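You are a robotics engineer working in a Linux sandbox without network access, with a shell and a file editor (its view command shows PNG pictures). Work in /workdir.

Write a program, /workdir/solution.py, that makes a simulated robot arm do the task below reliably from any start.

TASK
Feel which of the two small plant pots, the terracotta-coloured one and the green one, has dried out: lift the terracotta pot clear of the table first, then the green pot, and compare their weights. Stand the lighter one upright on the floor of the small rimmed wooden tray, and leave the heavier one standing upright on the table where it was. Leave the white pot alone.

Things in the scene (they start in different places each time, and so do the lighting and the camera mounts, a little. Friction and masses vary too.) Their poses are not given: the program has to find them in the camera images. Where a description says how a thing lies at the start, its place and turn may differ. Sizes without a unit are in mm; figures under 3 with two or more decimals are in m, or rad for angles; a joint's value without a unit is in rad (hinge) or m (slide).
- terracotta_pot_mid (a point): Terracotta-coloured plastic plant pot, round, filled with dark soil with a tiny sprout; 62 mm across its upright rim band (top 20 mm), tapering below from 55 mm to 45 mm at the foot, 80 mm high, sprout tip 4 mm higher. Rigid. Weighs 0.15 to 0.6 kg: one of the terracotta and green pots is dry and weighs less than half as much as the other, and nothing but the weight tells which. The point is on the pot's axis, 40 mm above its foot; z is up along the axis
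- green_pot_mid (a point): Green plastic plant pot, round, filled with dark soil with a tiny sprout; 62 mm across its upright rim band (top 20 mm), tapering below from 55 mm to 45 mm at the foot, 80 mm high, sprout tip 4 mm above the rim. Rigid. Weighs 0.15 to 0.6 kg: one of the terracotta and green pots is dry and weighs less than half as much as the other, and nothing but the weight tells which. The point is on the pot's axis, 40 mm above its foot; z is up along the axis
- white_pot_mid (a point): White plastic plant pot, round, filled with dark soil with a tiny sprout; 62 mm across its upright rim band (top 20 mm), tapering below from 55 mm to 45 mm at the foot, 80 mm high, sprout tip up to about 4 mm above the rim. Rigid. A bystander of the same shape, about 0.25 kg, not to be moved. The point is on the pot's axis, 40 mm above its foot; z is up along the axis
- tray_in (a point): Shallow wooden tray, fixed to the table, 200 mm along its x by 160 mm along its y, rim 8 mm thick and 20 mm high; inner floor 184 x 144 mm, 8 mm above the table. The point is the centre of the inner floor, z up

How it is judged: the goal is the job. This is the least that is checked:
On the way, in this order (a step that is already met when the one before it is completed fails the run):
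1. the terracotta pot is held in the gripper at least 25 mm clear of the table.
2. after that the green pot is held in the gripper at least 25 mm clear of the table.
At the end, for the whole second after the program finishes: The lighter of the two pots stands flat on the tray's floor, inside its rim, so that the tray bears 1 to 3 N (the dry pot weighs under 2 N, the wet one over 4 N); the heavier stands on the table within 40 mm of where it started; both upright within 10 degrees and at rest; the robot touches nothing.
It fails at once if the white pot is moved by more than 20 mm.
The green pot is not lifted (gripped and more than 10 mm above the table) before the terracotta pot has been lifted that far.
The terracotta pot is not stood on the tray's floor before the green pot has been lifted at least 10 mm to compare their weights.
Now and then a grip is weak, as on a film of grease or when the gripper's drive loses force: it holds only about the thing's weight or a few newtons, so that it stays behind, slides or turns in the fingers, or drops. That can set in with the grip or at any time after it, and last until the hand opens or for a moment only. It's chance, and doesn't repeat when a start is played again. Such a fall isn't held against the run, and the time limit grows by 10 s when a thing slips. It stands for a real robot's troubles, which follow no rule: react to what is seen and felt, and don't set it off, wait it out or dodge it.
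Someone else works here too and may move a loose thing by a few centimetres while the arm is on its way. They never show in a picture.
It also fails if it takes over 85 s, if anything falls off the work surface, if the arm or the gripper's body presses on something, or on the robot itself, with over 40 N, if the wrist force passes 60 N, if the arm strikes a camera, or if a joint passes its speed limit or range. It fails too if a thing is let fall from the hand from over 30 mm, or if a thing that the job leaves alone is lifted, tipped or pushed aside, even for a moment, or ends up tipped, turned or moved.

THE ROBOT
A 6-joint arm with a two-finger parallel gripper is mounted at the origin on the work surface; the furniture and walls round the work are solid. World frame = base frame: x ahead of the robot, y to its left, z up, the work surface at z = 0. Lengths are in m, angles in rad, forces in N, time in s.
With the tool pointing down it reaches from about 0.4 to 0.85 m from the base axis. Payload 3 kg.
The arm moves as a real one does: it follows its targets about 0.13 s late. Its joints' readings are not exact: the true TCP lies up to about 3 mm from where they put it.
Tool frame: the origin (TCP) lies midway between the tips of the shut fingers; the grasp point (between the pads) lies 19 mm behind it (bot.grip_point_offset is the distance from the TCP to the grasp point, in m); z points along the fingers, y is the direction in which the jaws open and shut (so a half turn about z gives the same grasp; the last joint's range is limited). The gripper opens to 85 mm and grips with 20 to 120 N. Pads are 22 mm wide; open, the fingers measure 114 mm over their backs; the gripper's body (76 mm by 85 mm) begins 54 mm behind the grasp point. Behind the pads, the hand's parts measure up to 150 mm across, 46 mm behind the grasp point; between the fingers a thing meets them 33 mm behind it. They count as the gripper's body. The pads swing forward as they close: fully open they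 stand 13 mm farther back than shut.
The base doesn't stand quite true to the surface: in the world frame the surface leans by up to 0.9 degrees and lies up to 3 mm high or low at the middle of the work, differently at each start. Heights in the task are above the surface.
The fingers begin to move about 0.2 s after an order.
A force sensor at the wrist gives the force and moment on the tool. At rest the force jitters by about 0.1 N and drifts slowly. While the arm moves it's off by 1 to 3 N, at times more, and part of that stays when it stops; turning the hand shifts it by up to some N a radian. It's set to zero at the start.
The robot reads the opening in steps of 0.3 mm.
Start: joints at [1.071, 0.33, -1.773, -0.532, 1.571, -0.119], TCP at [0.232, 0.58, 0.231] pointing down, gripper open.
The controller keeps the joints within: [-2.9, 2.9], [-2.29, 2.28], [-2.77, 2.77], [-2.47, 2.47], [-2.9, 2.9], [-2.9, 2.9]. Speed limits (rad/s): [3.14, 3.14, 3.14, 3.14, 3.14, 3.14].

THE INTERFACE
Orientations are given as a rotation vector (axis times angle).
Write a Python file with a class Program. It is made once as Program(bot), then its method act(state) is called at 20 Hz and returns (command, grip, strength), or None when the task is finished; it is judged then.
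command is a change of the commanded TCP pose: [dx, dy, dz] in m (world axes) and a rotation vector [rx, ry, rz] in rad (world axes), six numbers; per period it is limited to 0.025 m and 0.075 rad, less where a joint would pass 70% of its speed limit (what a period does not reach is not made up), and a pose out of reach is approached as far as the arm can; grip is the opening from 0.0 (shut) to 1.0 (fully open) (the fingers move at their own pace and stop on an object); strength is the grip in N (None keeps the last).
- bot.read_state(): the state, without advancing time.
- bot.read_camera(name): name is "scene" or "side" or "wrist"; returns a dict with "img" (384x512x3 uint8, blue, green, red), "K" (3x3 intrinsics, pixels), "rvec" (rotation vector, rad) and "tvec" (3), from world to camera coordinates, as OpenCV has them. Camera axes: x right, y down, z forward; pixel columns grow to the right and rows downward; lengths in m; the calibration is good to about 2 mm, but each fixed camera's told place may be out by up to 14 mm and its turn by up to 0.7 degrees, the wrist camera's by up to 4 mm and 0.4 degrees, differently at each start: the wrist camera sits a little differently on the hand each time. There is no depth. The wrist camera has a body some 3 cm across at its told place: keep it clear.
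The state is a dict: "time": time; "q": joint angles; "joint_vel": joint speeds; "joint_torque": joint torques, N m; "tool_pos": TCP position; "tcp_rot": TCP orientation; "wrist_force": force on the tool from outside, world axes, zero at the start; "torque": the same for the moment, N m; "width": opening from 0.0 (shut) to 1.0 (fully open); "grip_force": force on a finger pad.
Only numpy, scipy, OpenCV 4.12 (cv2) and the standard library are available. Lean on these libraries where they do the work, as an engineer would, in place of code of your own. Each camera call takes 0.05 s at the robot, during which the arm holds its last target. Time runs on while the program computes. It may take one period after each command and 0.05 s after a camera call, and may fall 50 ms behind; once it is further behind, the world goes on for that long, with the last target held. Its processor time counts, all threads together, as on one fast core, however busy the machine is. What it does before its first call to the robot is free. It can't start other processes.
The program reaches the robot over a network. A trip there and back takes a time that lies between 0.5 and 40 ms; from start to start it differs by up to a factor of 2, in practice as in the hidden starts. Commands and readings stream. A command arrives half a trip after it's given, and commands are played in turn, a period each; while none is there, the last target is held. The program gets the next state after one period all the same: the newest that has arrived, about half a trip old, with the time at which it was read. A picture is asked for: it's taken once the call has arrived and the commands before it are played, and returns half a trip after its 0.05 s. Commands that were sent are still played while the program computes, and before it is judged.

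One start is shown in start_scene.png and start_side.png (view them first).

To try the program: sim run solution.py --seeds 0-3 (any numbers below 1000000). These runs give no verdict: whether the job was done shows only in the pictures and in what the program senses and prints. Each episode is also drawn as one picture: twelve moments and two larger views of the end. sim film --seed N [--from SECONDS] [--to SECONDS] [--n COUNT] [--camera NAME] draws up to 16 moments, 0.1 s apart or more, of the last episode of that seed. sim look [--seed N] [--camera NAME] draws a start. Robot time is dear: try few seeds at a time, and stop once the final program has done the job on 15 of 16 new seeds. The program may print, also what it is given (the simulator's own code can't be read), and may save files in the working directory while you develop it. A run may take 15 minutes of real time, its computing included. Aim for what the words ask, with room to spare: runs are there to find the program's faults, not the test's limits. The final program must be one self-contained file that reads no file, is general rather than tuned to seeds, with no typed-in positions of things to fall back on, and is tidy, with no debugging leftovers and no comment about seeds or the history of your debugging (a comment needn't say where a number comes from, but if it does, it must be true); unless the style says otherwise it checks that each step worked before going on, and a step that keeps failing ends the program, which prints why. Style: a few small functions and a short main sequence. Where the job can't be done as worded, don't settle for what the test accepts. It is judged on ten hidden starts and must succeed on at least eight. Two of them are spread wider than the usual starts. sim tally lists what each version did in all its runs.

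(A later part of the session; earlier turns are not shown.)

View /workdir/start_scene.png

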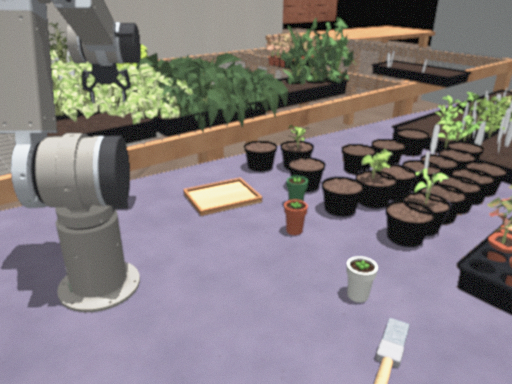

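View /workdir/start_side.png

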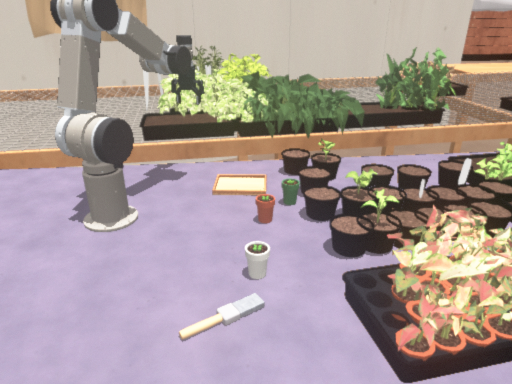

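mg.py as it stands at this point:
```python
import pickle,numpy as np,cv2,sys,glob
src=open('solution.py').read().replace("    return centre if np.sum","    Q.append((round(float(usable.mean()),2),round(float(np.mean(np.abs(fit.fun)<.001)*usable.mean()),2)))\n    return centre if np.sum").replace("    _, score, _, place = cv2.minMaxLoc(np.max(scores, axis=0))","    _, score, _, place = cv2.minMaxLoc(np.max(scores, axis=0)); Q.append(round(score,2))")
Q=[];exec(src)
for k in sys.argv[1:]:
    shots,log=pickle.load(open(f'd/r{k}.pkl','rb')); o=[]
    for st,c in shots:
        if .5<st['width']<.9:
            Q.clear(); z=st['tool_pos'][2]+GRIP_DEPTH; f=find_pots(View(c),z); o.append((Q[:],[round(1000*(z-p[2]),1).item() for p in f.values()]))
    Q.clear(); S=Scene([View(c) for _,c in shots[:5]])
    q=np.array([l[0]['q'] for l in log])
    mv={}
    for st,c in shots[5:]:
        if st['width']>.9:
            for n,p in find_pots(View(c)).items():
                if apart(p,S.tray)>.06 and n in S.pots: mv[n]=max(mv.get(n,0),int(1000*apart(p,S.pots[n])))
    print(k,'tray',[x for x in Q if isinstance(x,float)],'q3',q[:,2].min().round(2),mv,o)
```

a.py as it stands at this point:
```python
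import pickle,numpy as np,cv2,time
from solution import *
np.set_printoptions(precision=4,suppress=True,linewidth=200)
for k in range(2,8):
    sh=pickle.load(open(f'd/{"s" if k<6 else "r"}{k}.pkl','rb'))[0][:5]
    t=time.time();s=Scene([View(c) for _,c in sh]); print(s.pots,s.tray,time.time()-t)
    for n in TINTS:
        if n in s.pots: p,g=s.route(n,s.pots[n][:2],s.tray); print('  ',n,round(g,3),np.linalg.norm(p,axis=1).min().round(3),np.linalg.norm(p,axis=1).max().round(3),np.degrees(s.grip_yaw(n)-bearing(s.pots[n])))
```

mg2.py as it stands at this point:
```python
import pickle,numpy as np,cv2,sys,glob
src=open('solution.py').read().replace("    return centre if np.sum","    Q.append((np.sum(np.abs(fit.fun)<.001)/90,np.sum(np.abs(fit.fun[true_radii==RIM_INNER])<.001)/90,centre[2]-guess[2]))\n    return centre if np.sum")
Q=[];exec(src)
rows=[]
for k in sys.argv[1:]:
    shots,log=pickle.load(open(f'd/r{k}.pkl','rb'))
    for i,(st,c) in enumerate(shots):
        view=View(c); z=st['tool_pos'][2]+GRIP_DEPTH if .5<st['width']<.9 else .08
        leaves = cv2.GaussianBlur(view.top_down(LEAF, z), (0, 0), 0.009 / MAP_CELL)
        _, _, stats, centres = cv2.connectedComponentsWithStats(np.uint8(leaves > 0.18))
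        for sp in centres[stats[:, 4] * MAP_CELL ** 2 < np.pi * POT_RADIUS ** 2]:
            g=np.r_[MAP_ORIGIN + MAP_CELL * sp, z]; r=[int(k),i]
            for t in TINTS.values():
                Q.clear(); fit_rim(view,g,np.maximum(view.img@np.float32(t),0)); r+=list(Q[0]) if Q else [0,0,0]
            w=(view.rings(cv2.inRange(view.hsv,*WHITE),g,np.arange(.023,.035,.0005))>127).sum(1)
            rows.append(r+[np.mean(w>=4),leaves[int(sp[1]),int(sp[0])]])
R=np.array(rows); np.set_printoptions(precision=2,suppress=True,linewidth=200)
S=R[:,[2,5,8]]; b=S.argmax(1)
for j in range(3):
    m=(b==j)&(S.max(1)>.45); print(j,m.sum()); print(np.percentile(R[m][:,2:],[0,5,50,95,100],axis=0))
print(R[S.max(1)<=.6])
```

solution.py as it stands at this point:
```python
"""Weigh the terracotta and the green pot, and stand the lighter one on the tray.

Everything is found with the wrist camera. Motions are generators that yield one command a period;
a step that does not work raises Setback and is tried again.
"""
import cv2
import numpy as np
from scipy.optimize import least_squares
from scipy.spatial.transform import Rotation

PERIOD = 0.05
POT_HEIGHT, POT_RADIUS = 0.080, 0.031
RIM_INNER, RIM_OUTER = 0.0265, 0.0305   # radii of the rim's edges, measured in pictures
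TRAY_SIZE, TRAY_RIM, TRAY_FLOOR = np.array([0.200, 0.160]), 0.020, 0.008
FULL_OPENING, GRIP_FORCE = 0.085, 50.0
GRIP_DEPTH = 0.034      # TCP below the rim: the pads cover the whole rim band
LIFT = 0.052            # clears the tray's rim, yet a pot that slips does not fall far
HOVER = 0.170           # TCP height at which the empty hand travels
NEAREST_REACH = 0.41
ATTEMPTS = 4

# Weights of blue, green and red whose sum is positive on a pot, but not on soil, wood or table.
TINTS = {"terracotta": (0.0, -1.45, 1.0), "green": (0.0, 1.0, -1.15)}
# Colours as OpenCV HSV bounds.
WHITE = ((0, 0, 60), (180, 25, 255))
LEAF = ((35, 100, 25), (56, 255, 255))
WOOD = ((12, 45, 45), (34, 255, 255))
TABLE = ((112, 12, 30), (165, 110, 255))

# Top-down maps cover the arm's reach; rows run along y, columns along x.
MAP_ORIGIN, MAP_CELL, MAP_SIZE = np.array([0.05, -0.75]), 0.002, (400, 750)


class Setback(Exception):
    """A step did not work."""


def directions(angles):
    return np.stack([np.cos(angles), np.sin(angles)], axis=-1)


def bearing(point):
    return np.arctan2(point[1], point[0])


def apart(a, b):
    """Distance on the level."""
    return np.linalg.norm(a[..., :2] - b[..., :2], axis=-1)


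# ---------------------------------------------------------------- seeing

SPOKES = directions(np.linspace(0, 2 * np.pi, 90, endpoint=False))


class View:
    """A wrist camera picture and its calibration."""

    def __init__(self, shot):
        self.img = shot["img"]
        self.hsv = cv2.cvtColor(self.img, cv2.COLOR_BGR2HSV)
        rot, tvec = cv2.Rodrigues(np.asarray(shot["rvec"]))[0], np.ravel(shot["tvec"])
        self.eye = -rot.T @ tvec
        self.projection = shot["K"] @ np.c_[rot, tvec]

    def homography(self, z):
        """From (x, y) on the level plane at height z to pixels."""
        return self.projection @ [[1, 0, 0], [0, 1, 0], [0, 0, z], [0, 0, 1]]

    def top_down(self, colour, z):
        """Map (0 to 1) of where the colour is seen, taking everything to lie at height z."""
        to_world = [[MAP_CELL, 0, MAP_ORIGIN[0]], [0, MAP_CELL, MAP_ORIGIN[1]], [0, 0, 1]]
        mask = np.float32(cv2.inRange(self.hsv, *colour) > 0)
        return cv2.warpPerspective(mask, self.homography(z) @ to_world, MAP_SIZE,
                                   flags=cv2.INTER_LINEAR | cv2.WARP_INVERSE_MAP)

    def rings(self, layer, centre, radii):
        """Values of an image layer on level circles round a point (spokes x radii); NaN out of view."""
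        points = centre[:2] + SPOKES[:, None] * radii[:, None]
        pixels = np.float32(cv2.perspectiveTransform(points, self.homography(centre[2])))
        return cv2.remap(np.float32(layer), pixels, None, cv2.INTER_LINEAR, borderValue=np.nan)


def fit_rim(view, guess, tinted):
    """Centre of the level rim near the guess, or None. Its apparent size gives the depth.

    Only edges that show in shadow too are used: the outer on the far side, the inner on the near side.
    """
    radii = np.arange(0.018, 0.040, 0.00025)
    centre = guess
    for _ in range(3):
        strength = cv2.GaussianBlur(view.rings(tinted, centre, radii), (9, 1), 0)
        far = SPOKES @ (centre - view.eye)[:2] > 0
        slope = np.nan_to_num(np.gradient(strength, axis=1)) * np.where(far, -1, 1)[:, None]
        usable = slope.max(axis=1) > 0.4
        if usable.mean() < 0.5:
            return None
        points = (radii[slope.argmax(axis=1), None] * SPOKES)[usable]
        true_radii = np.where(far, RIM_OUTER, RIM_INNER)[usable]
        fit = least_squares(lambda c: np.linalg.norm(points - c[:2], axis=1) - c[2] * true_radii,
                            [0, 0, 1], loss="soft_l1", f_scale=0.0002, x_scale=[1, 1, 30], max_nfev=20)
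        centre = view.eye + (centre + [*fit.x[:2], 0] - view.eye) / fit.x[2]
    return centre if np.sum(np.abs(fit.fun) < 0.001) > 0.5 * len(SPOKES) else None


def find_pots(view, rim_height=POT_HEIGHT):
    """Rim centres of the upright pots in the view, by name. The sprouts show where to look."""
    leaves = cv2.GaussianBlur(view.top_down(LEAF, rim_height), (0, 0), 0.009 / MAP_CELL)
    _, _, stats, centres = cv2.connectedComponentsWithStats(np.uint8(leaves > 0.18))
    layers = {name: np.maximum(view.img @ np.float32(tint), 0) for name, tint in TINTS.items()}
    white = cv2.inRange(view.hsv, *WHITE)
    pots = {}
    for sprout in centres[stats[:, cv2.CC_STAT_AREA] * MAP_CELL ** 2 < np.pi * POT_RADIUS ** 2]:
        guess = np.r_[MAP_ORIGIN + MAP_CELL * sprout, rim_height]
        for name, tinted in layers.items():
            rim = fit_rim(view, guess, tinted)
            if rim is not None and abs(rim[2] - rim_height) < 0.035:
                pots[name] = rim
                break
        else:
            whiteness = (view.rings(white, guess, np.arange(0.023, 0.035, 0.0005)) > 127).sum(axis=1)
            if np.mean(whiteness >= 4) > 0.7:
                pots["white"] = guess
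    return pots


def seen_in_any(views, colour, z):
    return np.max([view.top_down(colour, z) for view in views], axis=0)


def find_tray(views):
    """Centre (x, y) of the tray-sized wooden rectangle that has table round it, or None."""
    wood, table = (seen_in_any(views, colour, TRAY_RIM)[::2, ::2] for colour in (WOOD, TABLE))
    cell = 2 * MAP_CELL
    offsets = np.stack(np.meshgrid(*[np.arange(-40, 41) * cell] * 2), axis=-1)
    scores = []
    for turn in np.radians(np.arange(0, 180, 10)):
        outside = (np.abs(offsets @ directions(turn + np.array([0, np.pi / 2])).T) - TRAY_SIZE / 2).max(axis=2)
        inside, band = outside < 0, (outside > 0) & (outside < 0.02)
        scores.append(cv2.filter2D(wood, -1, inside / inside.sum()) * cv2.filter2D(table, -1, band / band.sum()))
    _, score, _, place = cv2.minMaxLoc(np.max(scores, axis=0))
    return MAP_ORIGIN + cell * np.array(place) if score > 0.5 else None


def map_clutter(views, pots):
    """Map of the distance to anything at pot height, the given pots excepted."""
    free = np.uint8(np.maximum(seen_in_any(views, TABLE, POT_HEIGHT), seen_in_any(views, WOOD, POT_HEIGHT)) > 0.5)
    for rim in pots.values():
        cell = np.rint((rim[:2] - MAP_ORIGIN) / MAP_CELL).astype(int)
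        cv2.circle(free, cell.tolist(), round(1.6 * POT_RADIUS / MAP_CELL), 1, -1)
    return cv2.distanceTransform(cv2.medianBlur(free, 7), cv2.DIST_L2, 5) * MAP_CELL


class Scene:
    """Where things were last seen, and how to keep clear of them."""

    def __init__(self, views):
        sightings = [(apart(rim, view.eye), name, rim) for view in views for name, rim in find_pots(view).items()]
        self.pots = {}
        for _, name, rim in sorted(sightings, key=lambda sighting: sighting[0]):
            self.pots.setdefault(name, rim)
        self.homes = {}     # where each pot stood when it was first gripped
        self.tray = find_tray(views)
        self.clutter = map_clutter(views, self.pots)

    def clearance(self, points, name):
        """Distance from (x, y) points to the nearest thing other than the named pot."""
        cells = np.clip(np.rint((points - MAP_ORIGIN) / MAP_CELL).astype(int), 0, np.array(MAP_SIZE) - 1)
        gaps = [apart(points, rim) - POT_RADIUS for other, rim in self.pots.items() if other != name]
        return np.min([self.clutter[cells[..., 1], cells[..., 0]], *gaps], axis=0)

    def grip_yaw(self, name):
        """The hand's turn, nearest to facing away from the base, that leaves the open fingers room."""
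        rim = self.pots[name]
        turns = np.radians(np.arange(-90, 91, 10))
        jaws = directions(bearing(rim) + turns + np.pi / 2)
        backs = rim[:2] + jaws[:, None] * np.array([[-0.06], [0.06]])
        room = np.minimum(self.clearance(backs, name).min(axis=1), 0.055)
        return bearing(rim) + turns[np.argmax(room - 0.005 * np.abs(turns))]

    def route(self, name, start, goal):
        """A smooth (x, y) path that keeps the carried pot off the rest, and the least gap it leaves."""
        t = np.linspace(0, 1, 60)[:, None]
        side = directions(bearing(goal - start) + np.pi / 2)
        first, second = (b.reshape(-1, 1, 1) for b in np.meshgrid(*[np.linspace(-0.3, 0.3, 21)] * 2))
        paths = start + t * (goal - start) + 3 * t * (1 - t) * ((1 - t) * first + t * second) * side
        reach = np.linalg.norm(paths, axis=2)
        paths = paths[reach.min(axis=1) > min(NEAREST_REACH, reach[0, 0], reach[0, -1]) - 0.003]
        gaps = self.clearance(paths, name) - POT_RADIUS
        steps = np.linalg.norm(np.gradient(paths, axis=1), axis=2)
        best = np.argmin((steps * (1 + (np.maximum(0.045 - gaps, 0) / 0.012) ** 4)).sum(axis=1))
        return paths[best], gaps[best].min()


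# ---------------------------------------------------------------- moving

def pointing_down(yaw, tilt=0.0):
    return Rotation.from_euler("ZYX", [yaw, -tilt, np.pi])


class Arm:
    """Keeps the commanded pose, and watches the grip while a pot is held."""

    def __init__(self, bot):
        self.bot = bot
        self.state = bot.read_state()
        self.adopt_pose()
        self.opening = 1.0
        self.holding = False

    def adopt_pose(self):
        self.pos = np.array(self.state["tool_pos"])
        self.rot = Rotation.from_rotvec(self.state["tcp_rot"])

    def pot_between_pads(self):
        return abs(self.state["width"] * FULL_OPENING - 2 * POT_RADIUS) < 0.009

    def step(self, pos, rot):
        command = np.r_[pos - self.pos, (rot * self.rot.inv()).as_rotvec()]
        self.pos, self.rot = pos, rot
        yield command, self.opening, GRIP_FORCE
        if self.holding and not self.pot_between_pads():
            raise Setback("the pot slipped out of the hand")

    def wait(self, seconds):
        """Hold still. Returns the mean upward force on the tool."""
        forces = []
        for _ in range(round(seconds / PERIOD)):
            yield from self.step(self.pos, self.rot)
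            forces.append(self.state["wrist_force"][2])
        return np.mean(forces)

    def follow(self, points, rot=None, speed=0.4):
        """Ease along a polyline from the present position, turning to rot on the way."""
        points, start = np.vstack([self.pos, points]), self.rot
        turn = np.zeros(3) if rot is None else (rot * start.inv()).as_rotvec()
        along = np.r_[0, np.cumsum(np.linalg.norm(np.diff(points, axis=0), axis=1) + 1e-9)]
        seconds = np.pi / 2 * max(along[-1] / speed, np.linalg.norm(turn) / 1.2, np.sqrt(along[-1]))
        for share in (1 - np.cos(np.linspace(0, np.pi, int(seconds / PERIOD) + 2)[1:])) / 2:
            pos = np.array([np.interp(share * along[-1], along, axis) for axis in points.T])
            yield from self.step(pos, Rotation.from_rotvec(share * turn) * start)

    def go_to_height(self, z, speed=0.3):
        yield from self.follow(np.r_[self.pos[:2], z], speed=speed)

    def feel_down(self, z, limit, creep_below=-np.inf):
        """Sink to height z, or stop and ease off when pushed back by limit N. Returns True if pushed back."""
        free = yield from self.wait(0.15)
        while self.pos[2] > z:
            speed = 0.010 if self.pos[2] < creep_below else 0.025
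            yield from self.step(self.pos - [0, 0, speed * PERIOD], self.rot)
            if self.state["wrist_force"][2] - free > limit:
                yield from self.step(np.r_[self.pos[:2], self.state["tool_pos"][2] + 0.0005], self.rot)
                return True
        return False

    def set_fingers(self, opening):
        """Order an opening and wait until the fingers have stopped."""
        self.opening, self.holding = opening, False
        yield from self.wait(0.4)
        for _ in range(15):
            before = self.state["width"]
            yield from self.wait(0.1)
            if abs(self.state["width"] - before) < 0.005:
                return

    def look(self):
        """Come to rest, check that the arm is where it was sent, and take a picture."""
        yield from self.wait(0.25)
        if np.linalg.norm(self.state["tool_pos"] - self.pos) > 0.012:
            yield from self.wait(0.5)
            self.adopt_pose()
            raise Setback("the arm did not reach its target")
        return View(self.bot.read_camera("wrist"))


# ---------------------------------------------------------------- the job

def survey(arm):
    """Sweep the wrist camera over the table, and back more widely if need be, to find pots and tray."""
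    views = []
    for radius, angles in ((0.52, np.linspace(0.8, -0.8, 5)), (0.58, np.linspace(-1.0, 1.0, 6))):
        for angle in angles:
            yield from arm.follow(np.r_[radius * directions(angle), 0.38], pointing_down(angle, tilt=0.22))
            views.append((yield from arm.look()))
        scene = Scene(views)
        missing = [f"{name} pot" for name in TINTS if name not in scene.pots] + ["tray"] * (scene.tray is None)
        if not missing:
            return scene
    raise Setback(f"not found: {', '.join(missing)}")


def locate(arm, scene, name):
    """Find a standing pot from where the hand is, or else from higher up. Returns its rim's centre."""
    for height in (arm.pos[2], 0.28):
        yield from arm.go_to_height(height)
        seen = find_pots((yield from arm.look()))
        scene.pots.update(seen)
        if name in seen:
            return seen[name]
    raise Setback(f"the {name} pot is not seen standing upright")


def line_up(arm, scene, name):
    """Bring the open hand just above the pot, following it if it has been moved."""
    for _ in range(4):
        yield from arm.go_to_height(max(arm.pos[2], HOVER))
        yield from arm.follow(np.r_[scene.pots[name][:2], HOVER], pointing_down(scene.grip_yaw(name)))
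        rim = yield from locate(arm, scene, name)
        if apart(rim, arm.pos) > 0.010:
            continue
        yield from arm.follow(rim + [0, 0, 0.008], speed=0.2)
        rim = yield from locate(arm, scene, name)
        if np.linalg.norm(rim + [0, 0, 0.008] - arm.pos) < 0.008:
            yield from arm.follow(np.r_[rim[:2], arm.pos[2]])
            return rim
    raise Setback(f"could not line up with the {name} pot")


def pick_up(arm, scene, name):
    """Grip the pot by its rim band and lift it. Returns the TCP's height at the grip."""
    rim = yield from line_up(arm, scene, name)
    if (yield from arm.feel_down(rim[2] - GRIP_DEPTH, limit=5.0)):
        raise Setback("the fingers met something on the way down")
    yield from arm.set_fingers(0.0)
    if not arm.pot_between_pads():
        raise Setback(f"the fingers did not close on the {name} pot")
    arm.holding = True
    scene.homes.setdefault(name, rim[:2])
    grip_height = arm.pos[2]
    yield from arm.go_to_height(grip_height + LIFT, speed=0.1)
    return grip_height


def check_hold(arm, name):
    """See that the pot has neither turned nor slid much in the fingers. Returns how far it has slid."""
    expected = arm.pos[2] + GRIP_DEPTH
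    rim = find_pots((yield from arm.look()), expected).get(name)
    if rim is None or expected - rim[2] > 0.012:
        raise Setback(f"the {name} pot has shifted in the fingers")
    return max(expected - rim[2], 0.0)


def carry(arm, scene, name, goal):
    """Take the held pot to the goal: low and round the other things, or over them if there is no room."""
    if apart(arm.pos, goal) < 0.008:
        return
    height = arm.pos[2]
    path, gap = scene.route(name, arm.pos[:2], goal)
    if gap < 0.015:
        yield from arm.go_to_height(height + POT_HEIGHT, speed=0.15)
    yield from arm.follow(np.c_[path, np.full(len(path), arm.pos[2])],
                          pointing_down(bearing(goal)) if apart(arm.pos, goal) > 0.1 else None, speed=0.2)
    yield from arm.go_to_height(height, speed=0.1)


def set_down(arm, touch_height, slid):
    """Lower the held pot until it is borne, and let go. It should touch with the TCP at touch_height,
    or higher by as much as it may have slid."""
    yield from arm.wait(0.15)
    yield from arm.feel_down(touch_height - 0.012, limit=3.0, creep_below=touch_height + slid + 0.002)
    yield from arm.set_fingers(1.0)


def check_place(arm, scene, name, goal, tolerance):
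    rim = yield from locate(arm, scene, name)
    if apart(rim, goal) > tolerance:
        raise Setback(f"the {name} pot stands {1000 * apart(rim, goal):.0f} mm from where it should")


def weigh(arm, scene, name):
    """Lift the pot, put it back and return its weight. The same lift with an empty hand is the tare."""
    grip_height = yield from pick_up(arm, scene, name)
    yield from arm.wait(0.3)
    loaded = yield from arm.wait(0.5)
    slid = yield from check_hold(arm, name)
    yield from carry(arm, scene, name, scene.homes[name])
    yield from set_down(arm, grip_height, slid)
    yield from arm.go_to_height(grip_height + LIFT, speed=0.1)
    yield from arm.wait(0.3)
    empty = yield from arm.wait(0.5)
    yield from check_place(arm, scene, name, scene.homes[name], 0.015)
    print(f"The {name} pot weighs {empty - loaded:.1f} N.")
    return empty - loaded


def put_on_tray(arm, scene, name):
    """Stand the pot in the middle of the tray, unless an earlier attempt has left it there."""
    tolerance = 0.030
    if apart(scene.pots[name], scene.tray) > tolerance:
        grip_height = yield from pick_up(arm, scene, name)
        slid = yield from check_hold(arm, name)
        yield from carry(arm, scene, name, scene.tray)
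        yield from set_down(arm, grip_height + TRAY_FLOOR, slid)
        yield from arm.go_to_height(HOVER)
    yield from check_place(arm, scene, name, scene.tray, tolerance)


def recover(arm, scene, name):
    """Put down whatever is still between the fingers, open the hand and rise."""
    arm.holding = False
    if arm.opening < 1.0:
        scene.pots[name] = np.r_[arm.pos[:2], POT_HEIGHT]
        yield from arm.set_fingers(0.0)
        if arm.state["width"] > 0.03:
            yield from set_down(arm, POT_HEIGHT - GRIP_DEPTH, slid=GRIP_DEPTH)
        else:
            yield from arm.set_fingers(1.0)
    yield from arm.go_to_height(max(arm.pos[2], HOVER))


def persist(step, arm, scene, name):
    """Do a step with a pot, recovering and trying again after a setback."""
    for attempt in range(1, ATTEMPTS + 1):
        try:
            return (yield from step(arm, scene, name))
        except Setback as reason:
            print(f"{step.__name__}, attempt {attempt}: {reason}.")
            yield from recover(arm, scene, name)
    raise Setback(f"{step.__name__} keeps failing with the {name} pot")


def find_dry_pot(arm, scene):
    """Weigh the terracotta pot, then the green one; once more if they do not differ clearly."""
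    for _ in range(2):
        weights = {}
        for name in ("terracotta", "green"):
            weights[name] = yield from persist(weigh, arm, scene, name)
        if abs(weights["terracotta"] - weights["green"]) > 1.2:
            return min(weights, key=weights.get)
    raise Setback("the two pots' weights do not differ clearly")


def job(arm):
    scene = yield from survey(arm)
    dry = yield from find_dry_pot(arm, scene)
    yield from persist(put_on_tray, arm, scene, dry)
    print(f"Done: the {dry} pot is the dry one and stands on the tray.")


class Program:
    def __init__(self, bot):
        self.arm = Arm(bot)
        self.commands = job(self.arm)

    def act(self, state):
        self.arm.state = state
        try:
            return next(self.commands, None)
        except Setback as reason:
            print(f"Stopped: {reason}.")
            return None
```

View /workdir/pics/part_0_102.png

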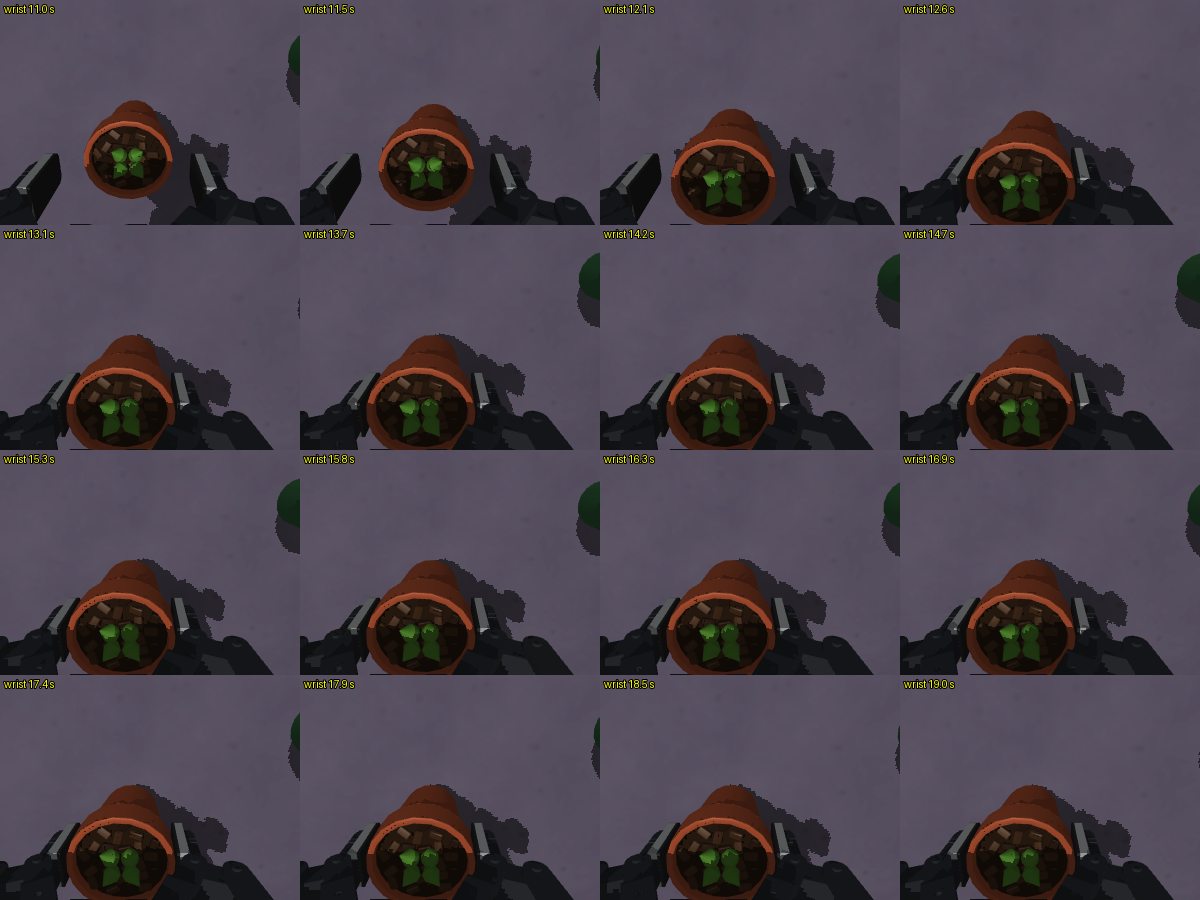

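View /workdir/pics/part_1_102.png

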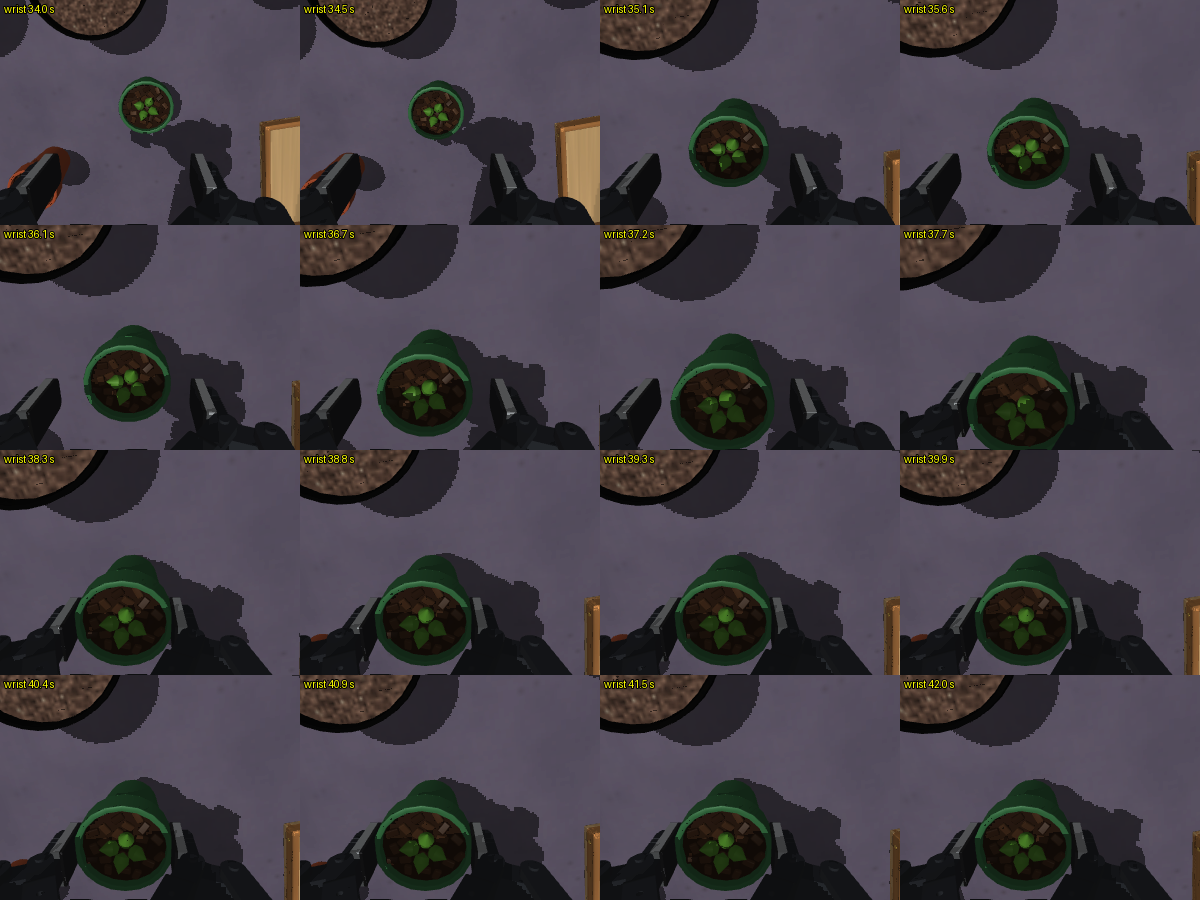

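```bash
cd /workdir; cat solution.py tail.py > dev.py; sim run dev.py --seeds 102; python3 mg.py 16; python3 pl.py 16
```

View /workdir/m.png

```text
seed 102: ran (82.53 s, 0.45 s of it while the program computed)
  peaks (forces smoothed over 0.04 s; joint_speed as a share of its limit): {'wrist_N': 13.45, 'joint_speed': 0.41}
  printed:
    weigh, attempt 1: the terracotta pot has shifted in the fingers.
    weigh, attempt 2: the terracotta pot has shifted in the fingers.
    weigh, attempt 3: the terracotta pot has shifted in the fingers.
    The terracotta pot weighs 4.9 N.
    The green pot weighs 1.6 N.
    Done: the green pot is the dry one and stands on the tray.
    log 16
seed 102 drawn, picture: /workdir/pics/film_25_102.png
1 run
16 tray [0.98] q3 -2.46 {'terracotta': 6, 'green': 2} [([(0.87, 0.52)], [3.9]), ([(1.0, 0.98)], [13.4]), ([(0.87, 0.44)], []), ([(0.93, 0.71)], [5.8]), ([(0.82, 0.67)], [2.8]), ([(0.86, 0.7)], [3.1])]
0 1.4 [0.3626 0.3739 0.3814] 1.0 {'terracotta': array([0.4658, 0.0753, 0.0737]), 'white': array([0.4917, 0.2799, 0.08  ])}
1 2.56 [0.477  0.2025 0.3792] 1.0 {'green': array([ 0.5568, -0.0771,  0.0732]), 'terracotta': array([0.4638, 0.0751, 0.0719]), 'white': array([0.4909, 0.2772, 0.08  ])}
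2 3.72 [0.5199 0.0005 0.3806] 1.0 {'green': array([ 0.5551, -0.0768,  0.075 ]), 'terracotta': array([0.4623, 0.0754, 0.0724])}
3 4.88 [ 0.479  -0.2019  0.3806] 1.0 {'green': array([ 0.5532, -0.0789,  0.0747]), 'terracotta': array([0.4607, 0.0747, 0.0738])}
4 6.05 [ 0.3625 -0.3725  0.3807] 1.0 {}
5 8.91 [0.4621 0.0751 0.1705] 1.0 {'terracotta': array([0.4632, 0.077 , 0.0748])}
6 9.97 [0.4651 0.0771 0.0846] 1.0 {'terracotta': array([0.4633, 0.0775, 0.0743])}
7 14.38 [0.4634 0.0777 0.0916] 0.72 {'terracotta': array([0.4613, 0.0799, 0.1217])}
8 21.7 [0.4624 0.078  0.1695] 1.0 {'terracotta': array([0.4636, 0.0781, 0.0749])}
9 22.77 [0.4655 0.0781 0.0854] 1.0 {'terracotta': array([0.4637, 0.0786, 0.0743])}
10 27.18 [0.4639 0.0787 0.0917] 0.69 {'terracotta': array([0.4642, 0.0798, 0.1123])}
11 33.08 [0.4627 0.0787 0.1693] 1.0 {'terracotta': array([0.4649, 0.0792, 0.0749])}
12 34.15 [0.4668 0.0787 0.0854] 1.0 {'terracotta': array([0.4651, 0.0797, 0.0743])}
13 38.67 [0.4652 0.0799 0.0917] 0.7 {}
14 45.98 [0.4642 0.0799 0.1695] 1.0 {'terracotta': array([0.4654, 0.0798, 0.075 ])}
15 47.03 [0.4673 0.0799 0.0855] 1.0 {'terracotta': array([0.4656, 0.0803, 0.0744])}
16 51.55 [0.4657 0.0808 0.0918] 0.7 {'terracotta': array([0.4646, 0.0824, 0.12  ])}
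17 56.67 [0.4657 0.0802 0.0917] 1.0 {'terracotta': array([0.4666, 0.0807, 0.0743])}
18 58.23 [ 0.5555 -0.0754  0.172 ] 1.0 {'green': array([ 0.5552, -0.0765,  0.0734])}
19 59.29 [ 0.5563 -0.0766  0.0827] 1.0 {'green': array([ 0.5555, -0.076 ,  0.0731])}
20 63.65 [ 0.5556 -0.0755  0.0914] 0.71 {'green': array([ 0.5551, -0.0739,  0.1225])}
21 68.97 [ 0.5555 -0.0758  0.0914] 1.0 {'green': array([ 0.5563, -0.0751,  0.0732])}
22 69.88 [ 0.556  -0.0766  0.1703] 1.0 {'green': array([ 0.5561, -0.0755,  0.0735])}
23 70.94 [ 0.5573 -0.0769  0.084 ] 1.0 {'green': array([ 0.5563, -0.075 ,  0.0731])}
24 74.5 [ 0.5558 -0.0745  0.091 ] 0.71 {'green': array([ 0.5553, -0.0727,  0.1219])}
25 81.17 [ 0.3929 -0.3203  0.1685] 1.0 {'green': array([ 0.3947, -0.3216,  0.0776])}
```

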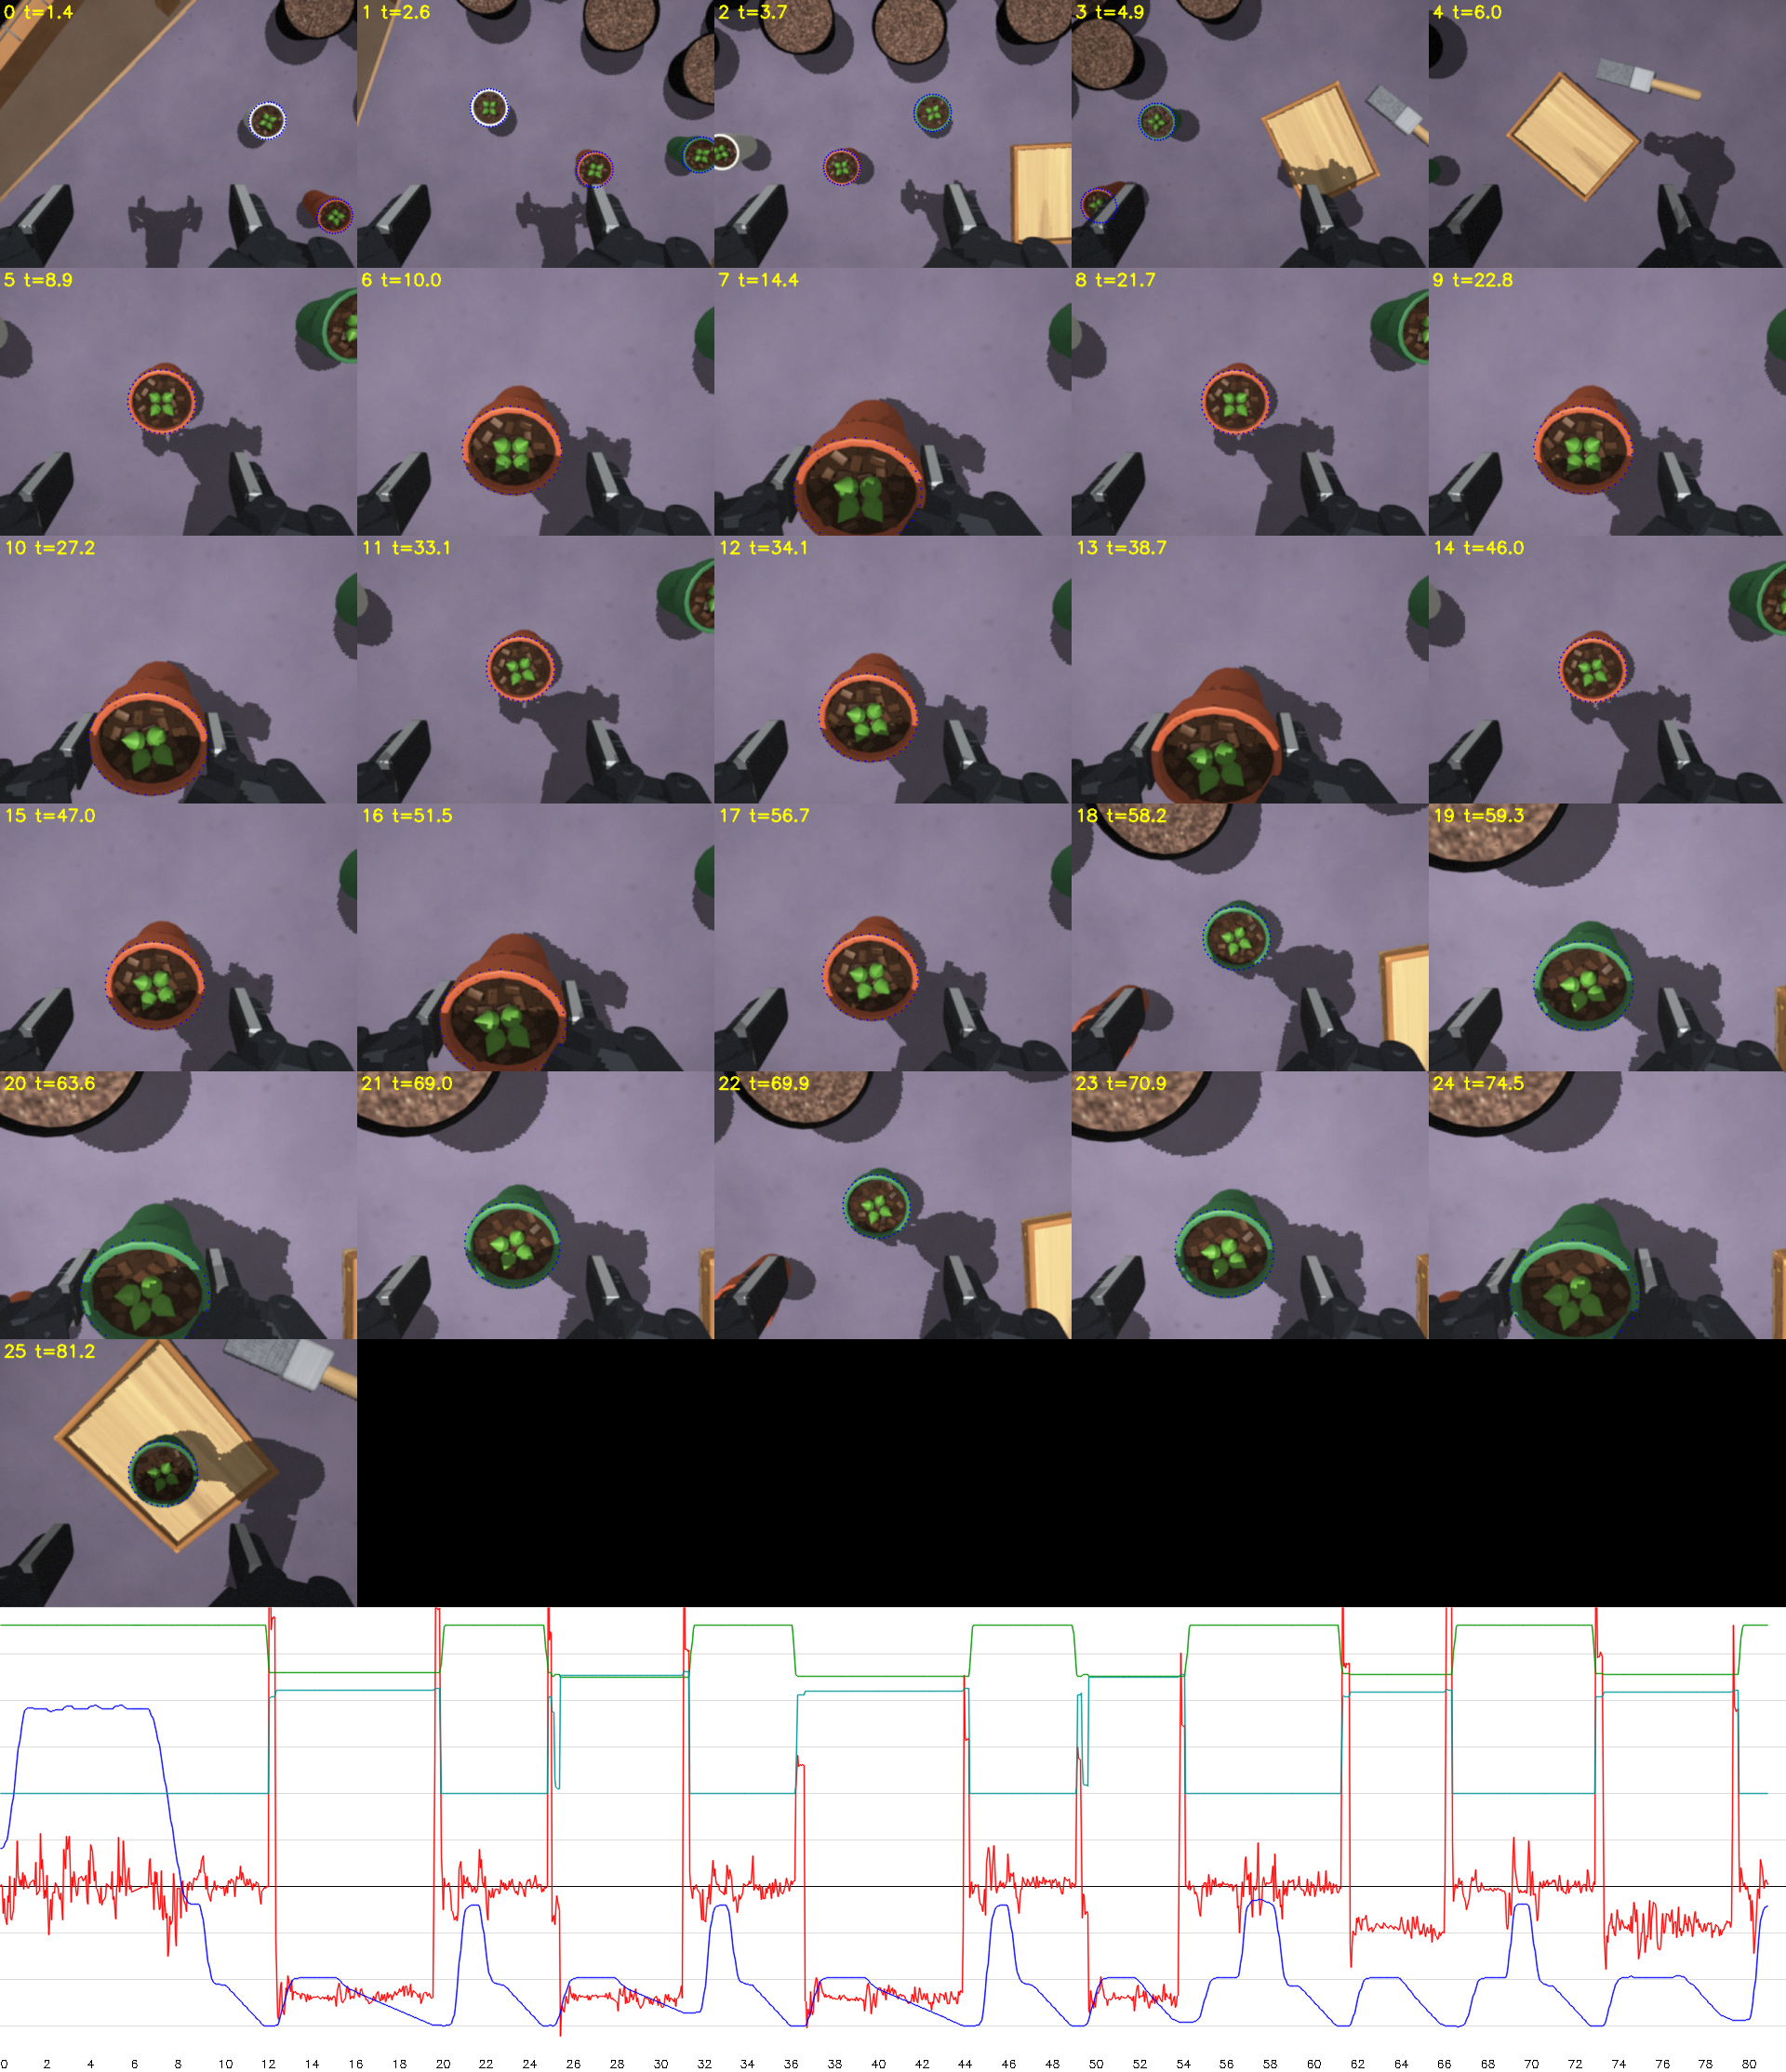

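```bash
cd /workdir; cat > a.py <<'E'
import pickle,numpy as np,cv2
src=open('solution.py').read().replace("        centre = view.eye + (centre","        Q.append((centre,points,fit))\n        centre = view.eye + (centre")
Q=[];exec(src)
shots,log=pickle.load(open('d/r16.pkl','rb')); o=[]
for i in (7,13,20):
    st,c=shots[i]; v=View(c); Q.clear(); find_pots(v,st['tool_pos'][2]+GRIP_DEPTH)
    ce,p,f=Q[-1]; print([(q[0].round(4),q[2].x.round(4),q[2].nfev) for q in Q]); print((f.fun*1000).round(1))
    im=cv2.resize(c['img'],None,fx=3,fy=3)
    for q,r in zip(cv2.perspectiveTransform((p+ce[:2])[None],v.homography(ce[2]))[0],f.fun): cv2.circle(im,(int(q[0]*3+1),int(q[1]*3+1)),3,(255,255,0) if abs(r)<.001 else (255,0,255),-1)
    o.append(im[550:,300:960])
cv2.imwrite('m.png',np.hstack(o))
E
python3 a.py
```

View /workdir/m.png

```text
[(array([0.4621, 0.0789, 0.1256]), array([2.600e-03, 7.000e-04, 9.602e-01]), 10), (array([0.4612, 0.0797, 0.1211]), array([-1.0000e-04,  2.0000e-04,  1.0005e+00]), 5), (array([0.4611, 0.08  , 0.1211]), array([-1.0000e-04, -1.0000e-04,  1.0048e+00]), 5)]
[ -0.2  -0.5  -0.5  -0.2  -0.5  -0.5  -0.5  -0.5  -0.2  -0.5  -0.5  -0.5
  -0.5  -0.2  -0.2  -0.3  -0.3  -0.3  -0.   -0.   -0.    0.2   0.4   0.2
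   0.2   0.4   0.6   1.1   0.9   0.6   0.6   0.8   1.1   1.1   1.    1.3
   1.8   0.8 -10.2  -4.   -9.1 -11.1 -10.6  -9.6  -8.1  -8.   -0.3  -1.
  -1.3  -1.8  -2.   -2.3  -2.2  -2.   -1.5   0.8   1.3   1.1   1.3   1.6
   1.6   1.6   1.6   1.4   1.2   0.9   0.9   0.9   0.7   0.5   0.5   0.5
   0.5   0.2  -0.    0.    0.   -0.2]
[(array([0.4639, 0.0809, 0.1257]), array([0.0026, 0.0011, 0.9542]), 10), (array([0.4624, 0.0822, 0.1204]), array([-5.0000e-04, -0.0000e+00,  1.0114e+00]), 5), (array([0.4629, 0.0821, 0.1217]), array([5.000e-04, 2.000e-04, 9.876e-01]), 7)]
[ -0.4  -0.4  -0.2  -0.4  -0.7  -0.7  -0.7  -0.4  -0.7  -0.7  -0.7  -0.4
  -0.4  -0.4  -0.4  -0.3  -0.1  -0.   -0.3   0.    0.3   0.6   0.2   0.2
   0.2   0.3   0.3   0.6   1.1   1.4   1.4   1.5   1.5   1.5   2.1   2.3
   2.1  -4.1  -6.3  -8.9  -7.1 -10.9  -8.4  -7.1  -9.4  -2.2   0.1  -0.7
  -1.2  -1.7  -2.   -2.   -2.1  -2.1  -1.6   1.6   1.5   1.5   2.    2.2
   2.1   2.1   2.1   1.5   1.5   1.5   1.4   1.1   0.9   0.8   0.6   0.5
   0.2   0.2  -0.1   0.2  -0.1  -0.4]
[(array([ 0.555 , -0.0742,  0.1254]), array([ 2.100e-03, -4.000e-04,  9.756e-01]), 10), (array([ 0.5551, -0.0739,  0.1226]), array([ 2.000e-04, -0.000e+00,  9.964e-01]), 5), (array([ 0.555 , -0.0738,  0.1222]), array([-1.0000e-04, -0.0000e+00,  1.0027e+00]), 4)]
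[ -0.2  -0.2  -0.4  -0.4  -0.2  -0.2  -0.2  -0.2  -0.2   0.    0.   -0.2
   0.    0.    0.    0.3  -0.5  -0.5   0.2   0.5   0.5   0.2  -0.1  -0.1
   0.2   0.2   0.4   0.6   0.9   0.9   0.9   1.1   1.4  -5.4  -5.2 -11.9
 -11.2  -0.4  -1.4  -2.2  -2.4  -2.9  -3.2  -3.2  -2.9  -2.7   0.4  -0.1
   0.1   0.4   0.4   0.7   0.7   0.7   0.4   0.7   0.7   0.5   0.5   0.2
   0.5   0.2  -0.    0.    0.    0.3   0.   -0.2  -0.2   0.    0.   -0.2
  -0.2  -0.2]
```

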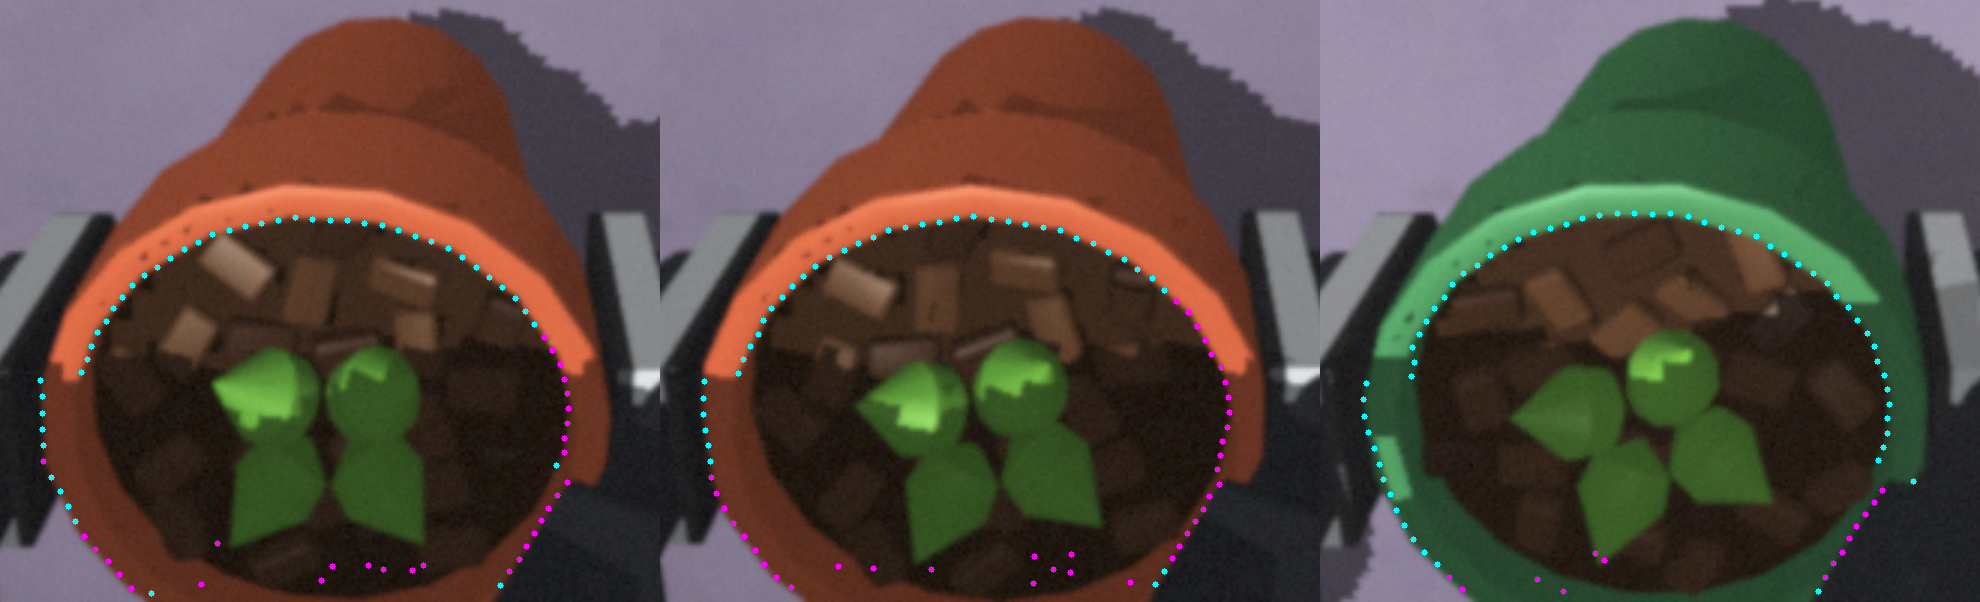

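```bash
cd /workdir; python3 - <<'E'
s=open('solution.py').read()
s=s.replace("    for _ in range(3):\n        strength",'    for loss in ("soft_l1", "cauchy", "cauchy"):\n        strength')
s=s.replace('loss="soft_l1", f_scale','loss=loss, f_scale')
s=s.replace("usable = slope.max(axis=1) > 0.4","usable = (slope.max(axis=1) > 0.4) & np.isfinite(strength[:, radii < RIM_OUTER + 0.001]).all(axis=1)")
s=s.replace("usable.mean() < 0.5","usable.mean() < MIN_RIM_SHARE").replace("> 0.5 * len(SPOKES)","> MIN_RIM_SHARE * len(SPOKES)")
s=s.replace("90, endpoint=False))\n","90, endpoint=False))\nMIN_RIM_SHARE = 0.45    # a held pot's rim is partly hidden by a finger and cut by the picture's edge\n")
open('solution.py','w').write(s)
E
cat > mg3.py <<'E'
import pickle,numpy as np,cv2,sys
src=open('solution.py').read().replace("    return centre if np.sum","    Q.append(np.sum(np.abs(fit.fun)<.001)/90)\n    return centre if np.sum")
Q=[];exec(src)
for k in sys.argv[1:]:
    shots,log=pickle.load(open(f'd/r{k}.pkl','rb')); t=np.array([l[0]['time'] for l in log]); op=np.array([l[2] for l in log]); z=np.array([l[0]['tool_pos'][2] for l in log]);o=[]
    for st,c in shots:
        if .5<st['width']<.9:
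            i=np.searchsorted(t,st['time']); a=np.where(op[:i]==1)[0][-1]; b=i+np.where(op[i:]==1)[0][0]
            Q.clear(); h=st['tool_pos'][2]+GRIP_DEPTH; f=find_pots(View(c),h)
            o.append(f"{max(Q):.2f} {[round(1000*(h-p[2]),1).item() for p in f.values()]} true {1000*(z[b+2]-z[a+7]):.1f}")
    print(k,' | '.join(o))
E
python3 mg3.py 8 9 10 11 12 13 14 15 16; python3 mg2.py 6 7 8 9 10 11 12 13 14 15 16
```

```text
8 0.69 [1.0] true 0.6 | 0.74 [0.9] true 0.5 | 0.73 [1.0] true 9.0
9 0.74 [0.0] true 0.6 | 0.76 [1.1] true 0.6 | 0.74 [-0.3] true 4.1
10 0.72 [1.0] true 0.6 | 0.73 [1.5] true 0.6 | 0.74 [2.5] true 9.3
11 0.99 [12.9] true 12.7 | 0.73 [0.2] true 0.2 | 0.74 [0.5] true 0.4 | 0.74 [0.4] true 7.2
12 0.77 [2.4] true 2.2 | 0.73 [1.1] true 0.4 | 0.74 [0.4] true 9.6
13 0.73 [0.0] true 0.7 | 0.74 [0.5] true 0.6 | 0.76 [0.7] true 11.5
14 0.73 [0.6] true 1.0 | 0.73 [1.4] true 0.5 | 0.73 [0.5] true 52.0 | 0.71 [0.9] true 7.5
15 0.74 [0.9] true 0.6 | 0.74 [0.9] true 0.7 | 0.71 [1.0] true 52.1
16 0.64 [0.0] true 0.6 | 0.98 [13.4] true 14.2 | 0.62 [-0.2] true 0.3 | 0.69 [3.6] true 3.9 | 0.66 [0.7] true 0.5 | 0.66 [0.6] true 6.4
0 126
[[ 0.49  0.22 -0.01  0.    0.    0.    0.    0.35]
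 [ 0.69  0.45 -0.01  0.    0.    0.    0.    0.45]
 [ 1.    0.5  -0.    0.    0.    0.    0.    0.49]
 [ 1.    0.5   0.01  0.    0.    0.    0.17  0.55]
 [ 1.    0.5   0.01  0.    0.    0.    0.36  0.58]]
1 120
[[ 0.    0.   -0.26  0.47  0.27 -0.05  0.    0.25]
 [ 0.    0.   -0.15  0.62  0.33 -0.01  0.    0.43]
 [ 0.    0.    0.    1.    0.5   0.    0.    0.49]
 [ 0.28  0.12  0.    1.    0.5   0.01  0.18  0.56]
 [ 0.38  0.17  0.    1.    0.5   0.01  0.4   0.58]]
2 41
[[ 0.    0.   -0.17  0.    0.    0.    0.62  0.4 ]
 [ 0.    0.    0.    0.    0.    0.    0.63  0.41]
 [ 0.    0.    0.    0.    0.    0.    1.    0.48]
 [ 0.    0.    0.    0.    0.    0.    1.    0.53]
 [ 0.14  0.04  0.    0.    0.    0.    1.    0.56]]
[[ 7.    5.    0.18  0.07 -0.09  0.59  0.41  0.    0.    0.5 ]
 [ 7.   11.    0.    0.    0.    0.    0.    0.    0.    0.26]
 [ 7.   15.    0.    0.    0.    0.    0.    0.    0.    0.25]
 [ 7.   16.    0.    0.    0.    0.    0.    0.    0.03  0.21]
 [ 8.    5.    0.    0.    0.    0.    0.    0.    0.    0.46]
 [ 8.    9.    0.    0.    0.    0.    0.    0.    0.    0.49]
 [ 8.   13.    0.    0.    0.    0.    0.    0.    0.    0.45]
 [ 9.    3.    0.    0.    0.    0.57  0.27  0.    0.36  0.39]
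 [ 9.    7.    0.    0.    0.    0.    0.    0.    0.    0.26]
 [ 9.   15.    0.    0.    0.    0.    0.    0.    0.    0.27]
 [11.    5.    0.    0.    0.    0.49  0.42 -0.01  0.    0.55]
 [11.    8.    0.    0.    0.    0.    0.    0.    0.01  0.56]
 [12.    1.    0.    0.    0.    0.    0.    0.    0.    0.54]
 [13.    3.    0.    0.    0.    0.59  0.5   0.    0.    0.48]
 [14.   10.    0.49  0.36  0.01  0.    0.    0.    0.    0.49]
 [14.   11.    0.    0.    0.    0.    0.    0.    0.    0.27]
 [14.   12.    0.52  0.36  0.01  0.    0.    0.    0.    0.48]
 [16.    3.    0.52  0.22 -0.01  0.    0.    0.    0.36  0.35]
 [16.    5.    0.    0.    0.    0.47  0.43 -0.01  0.    0.25]]
```

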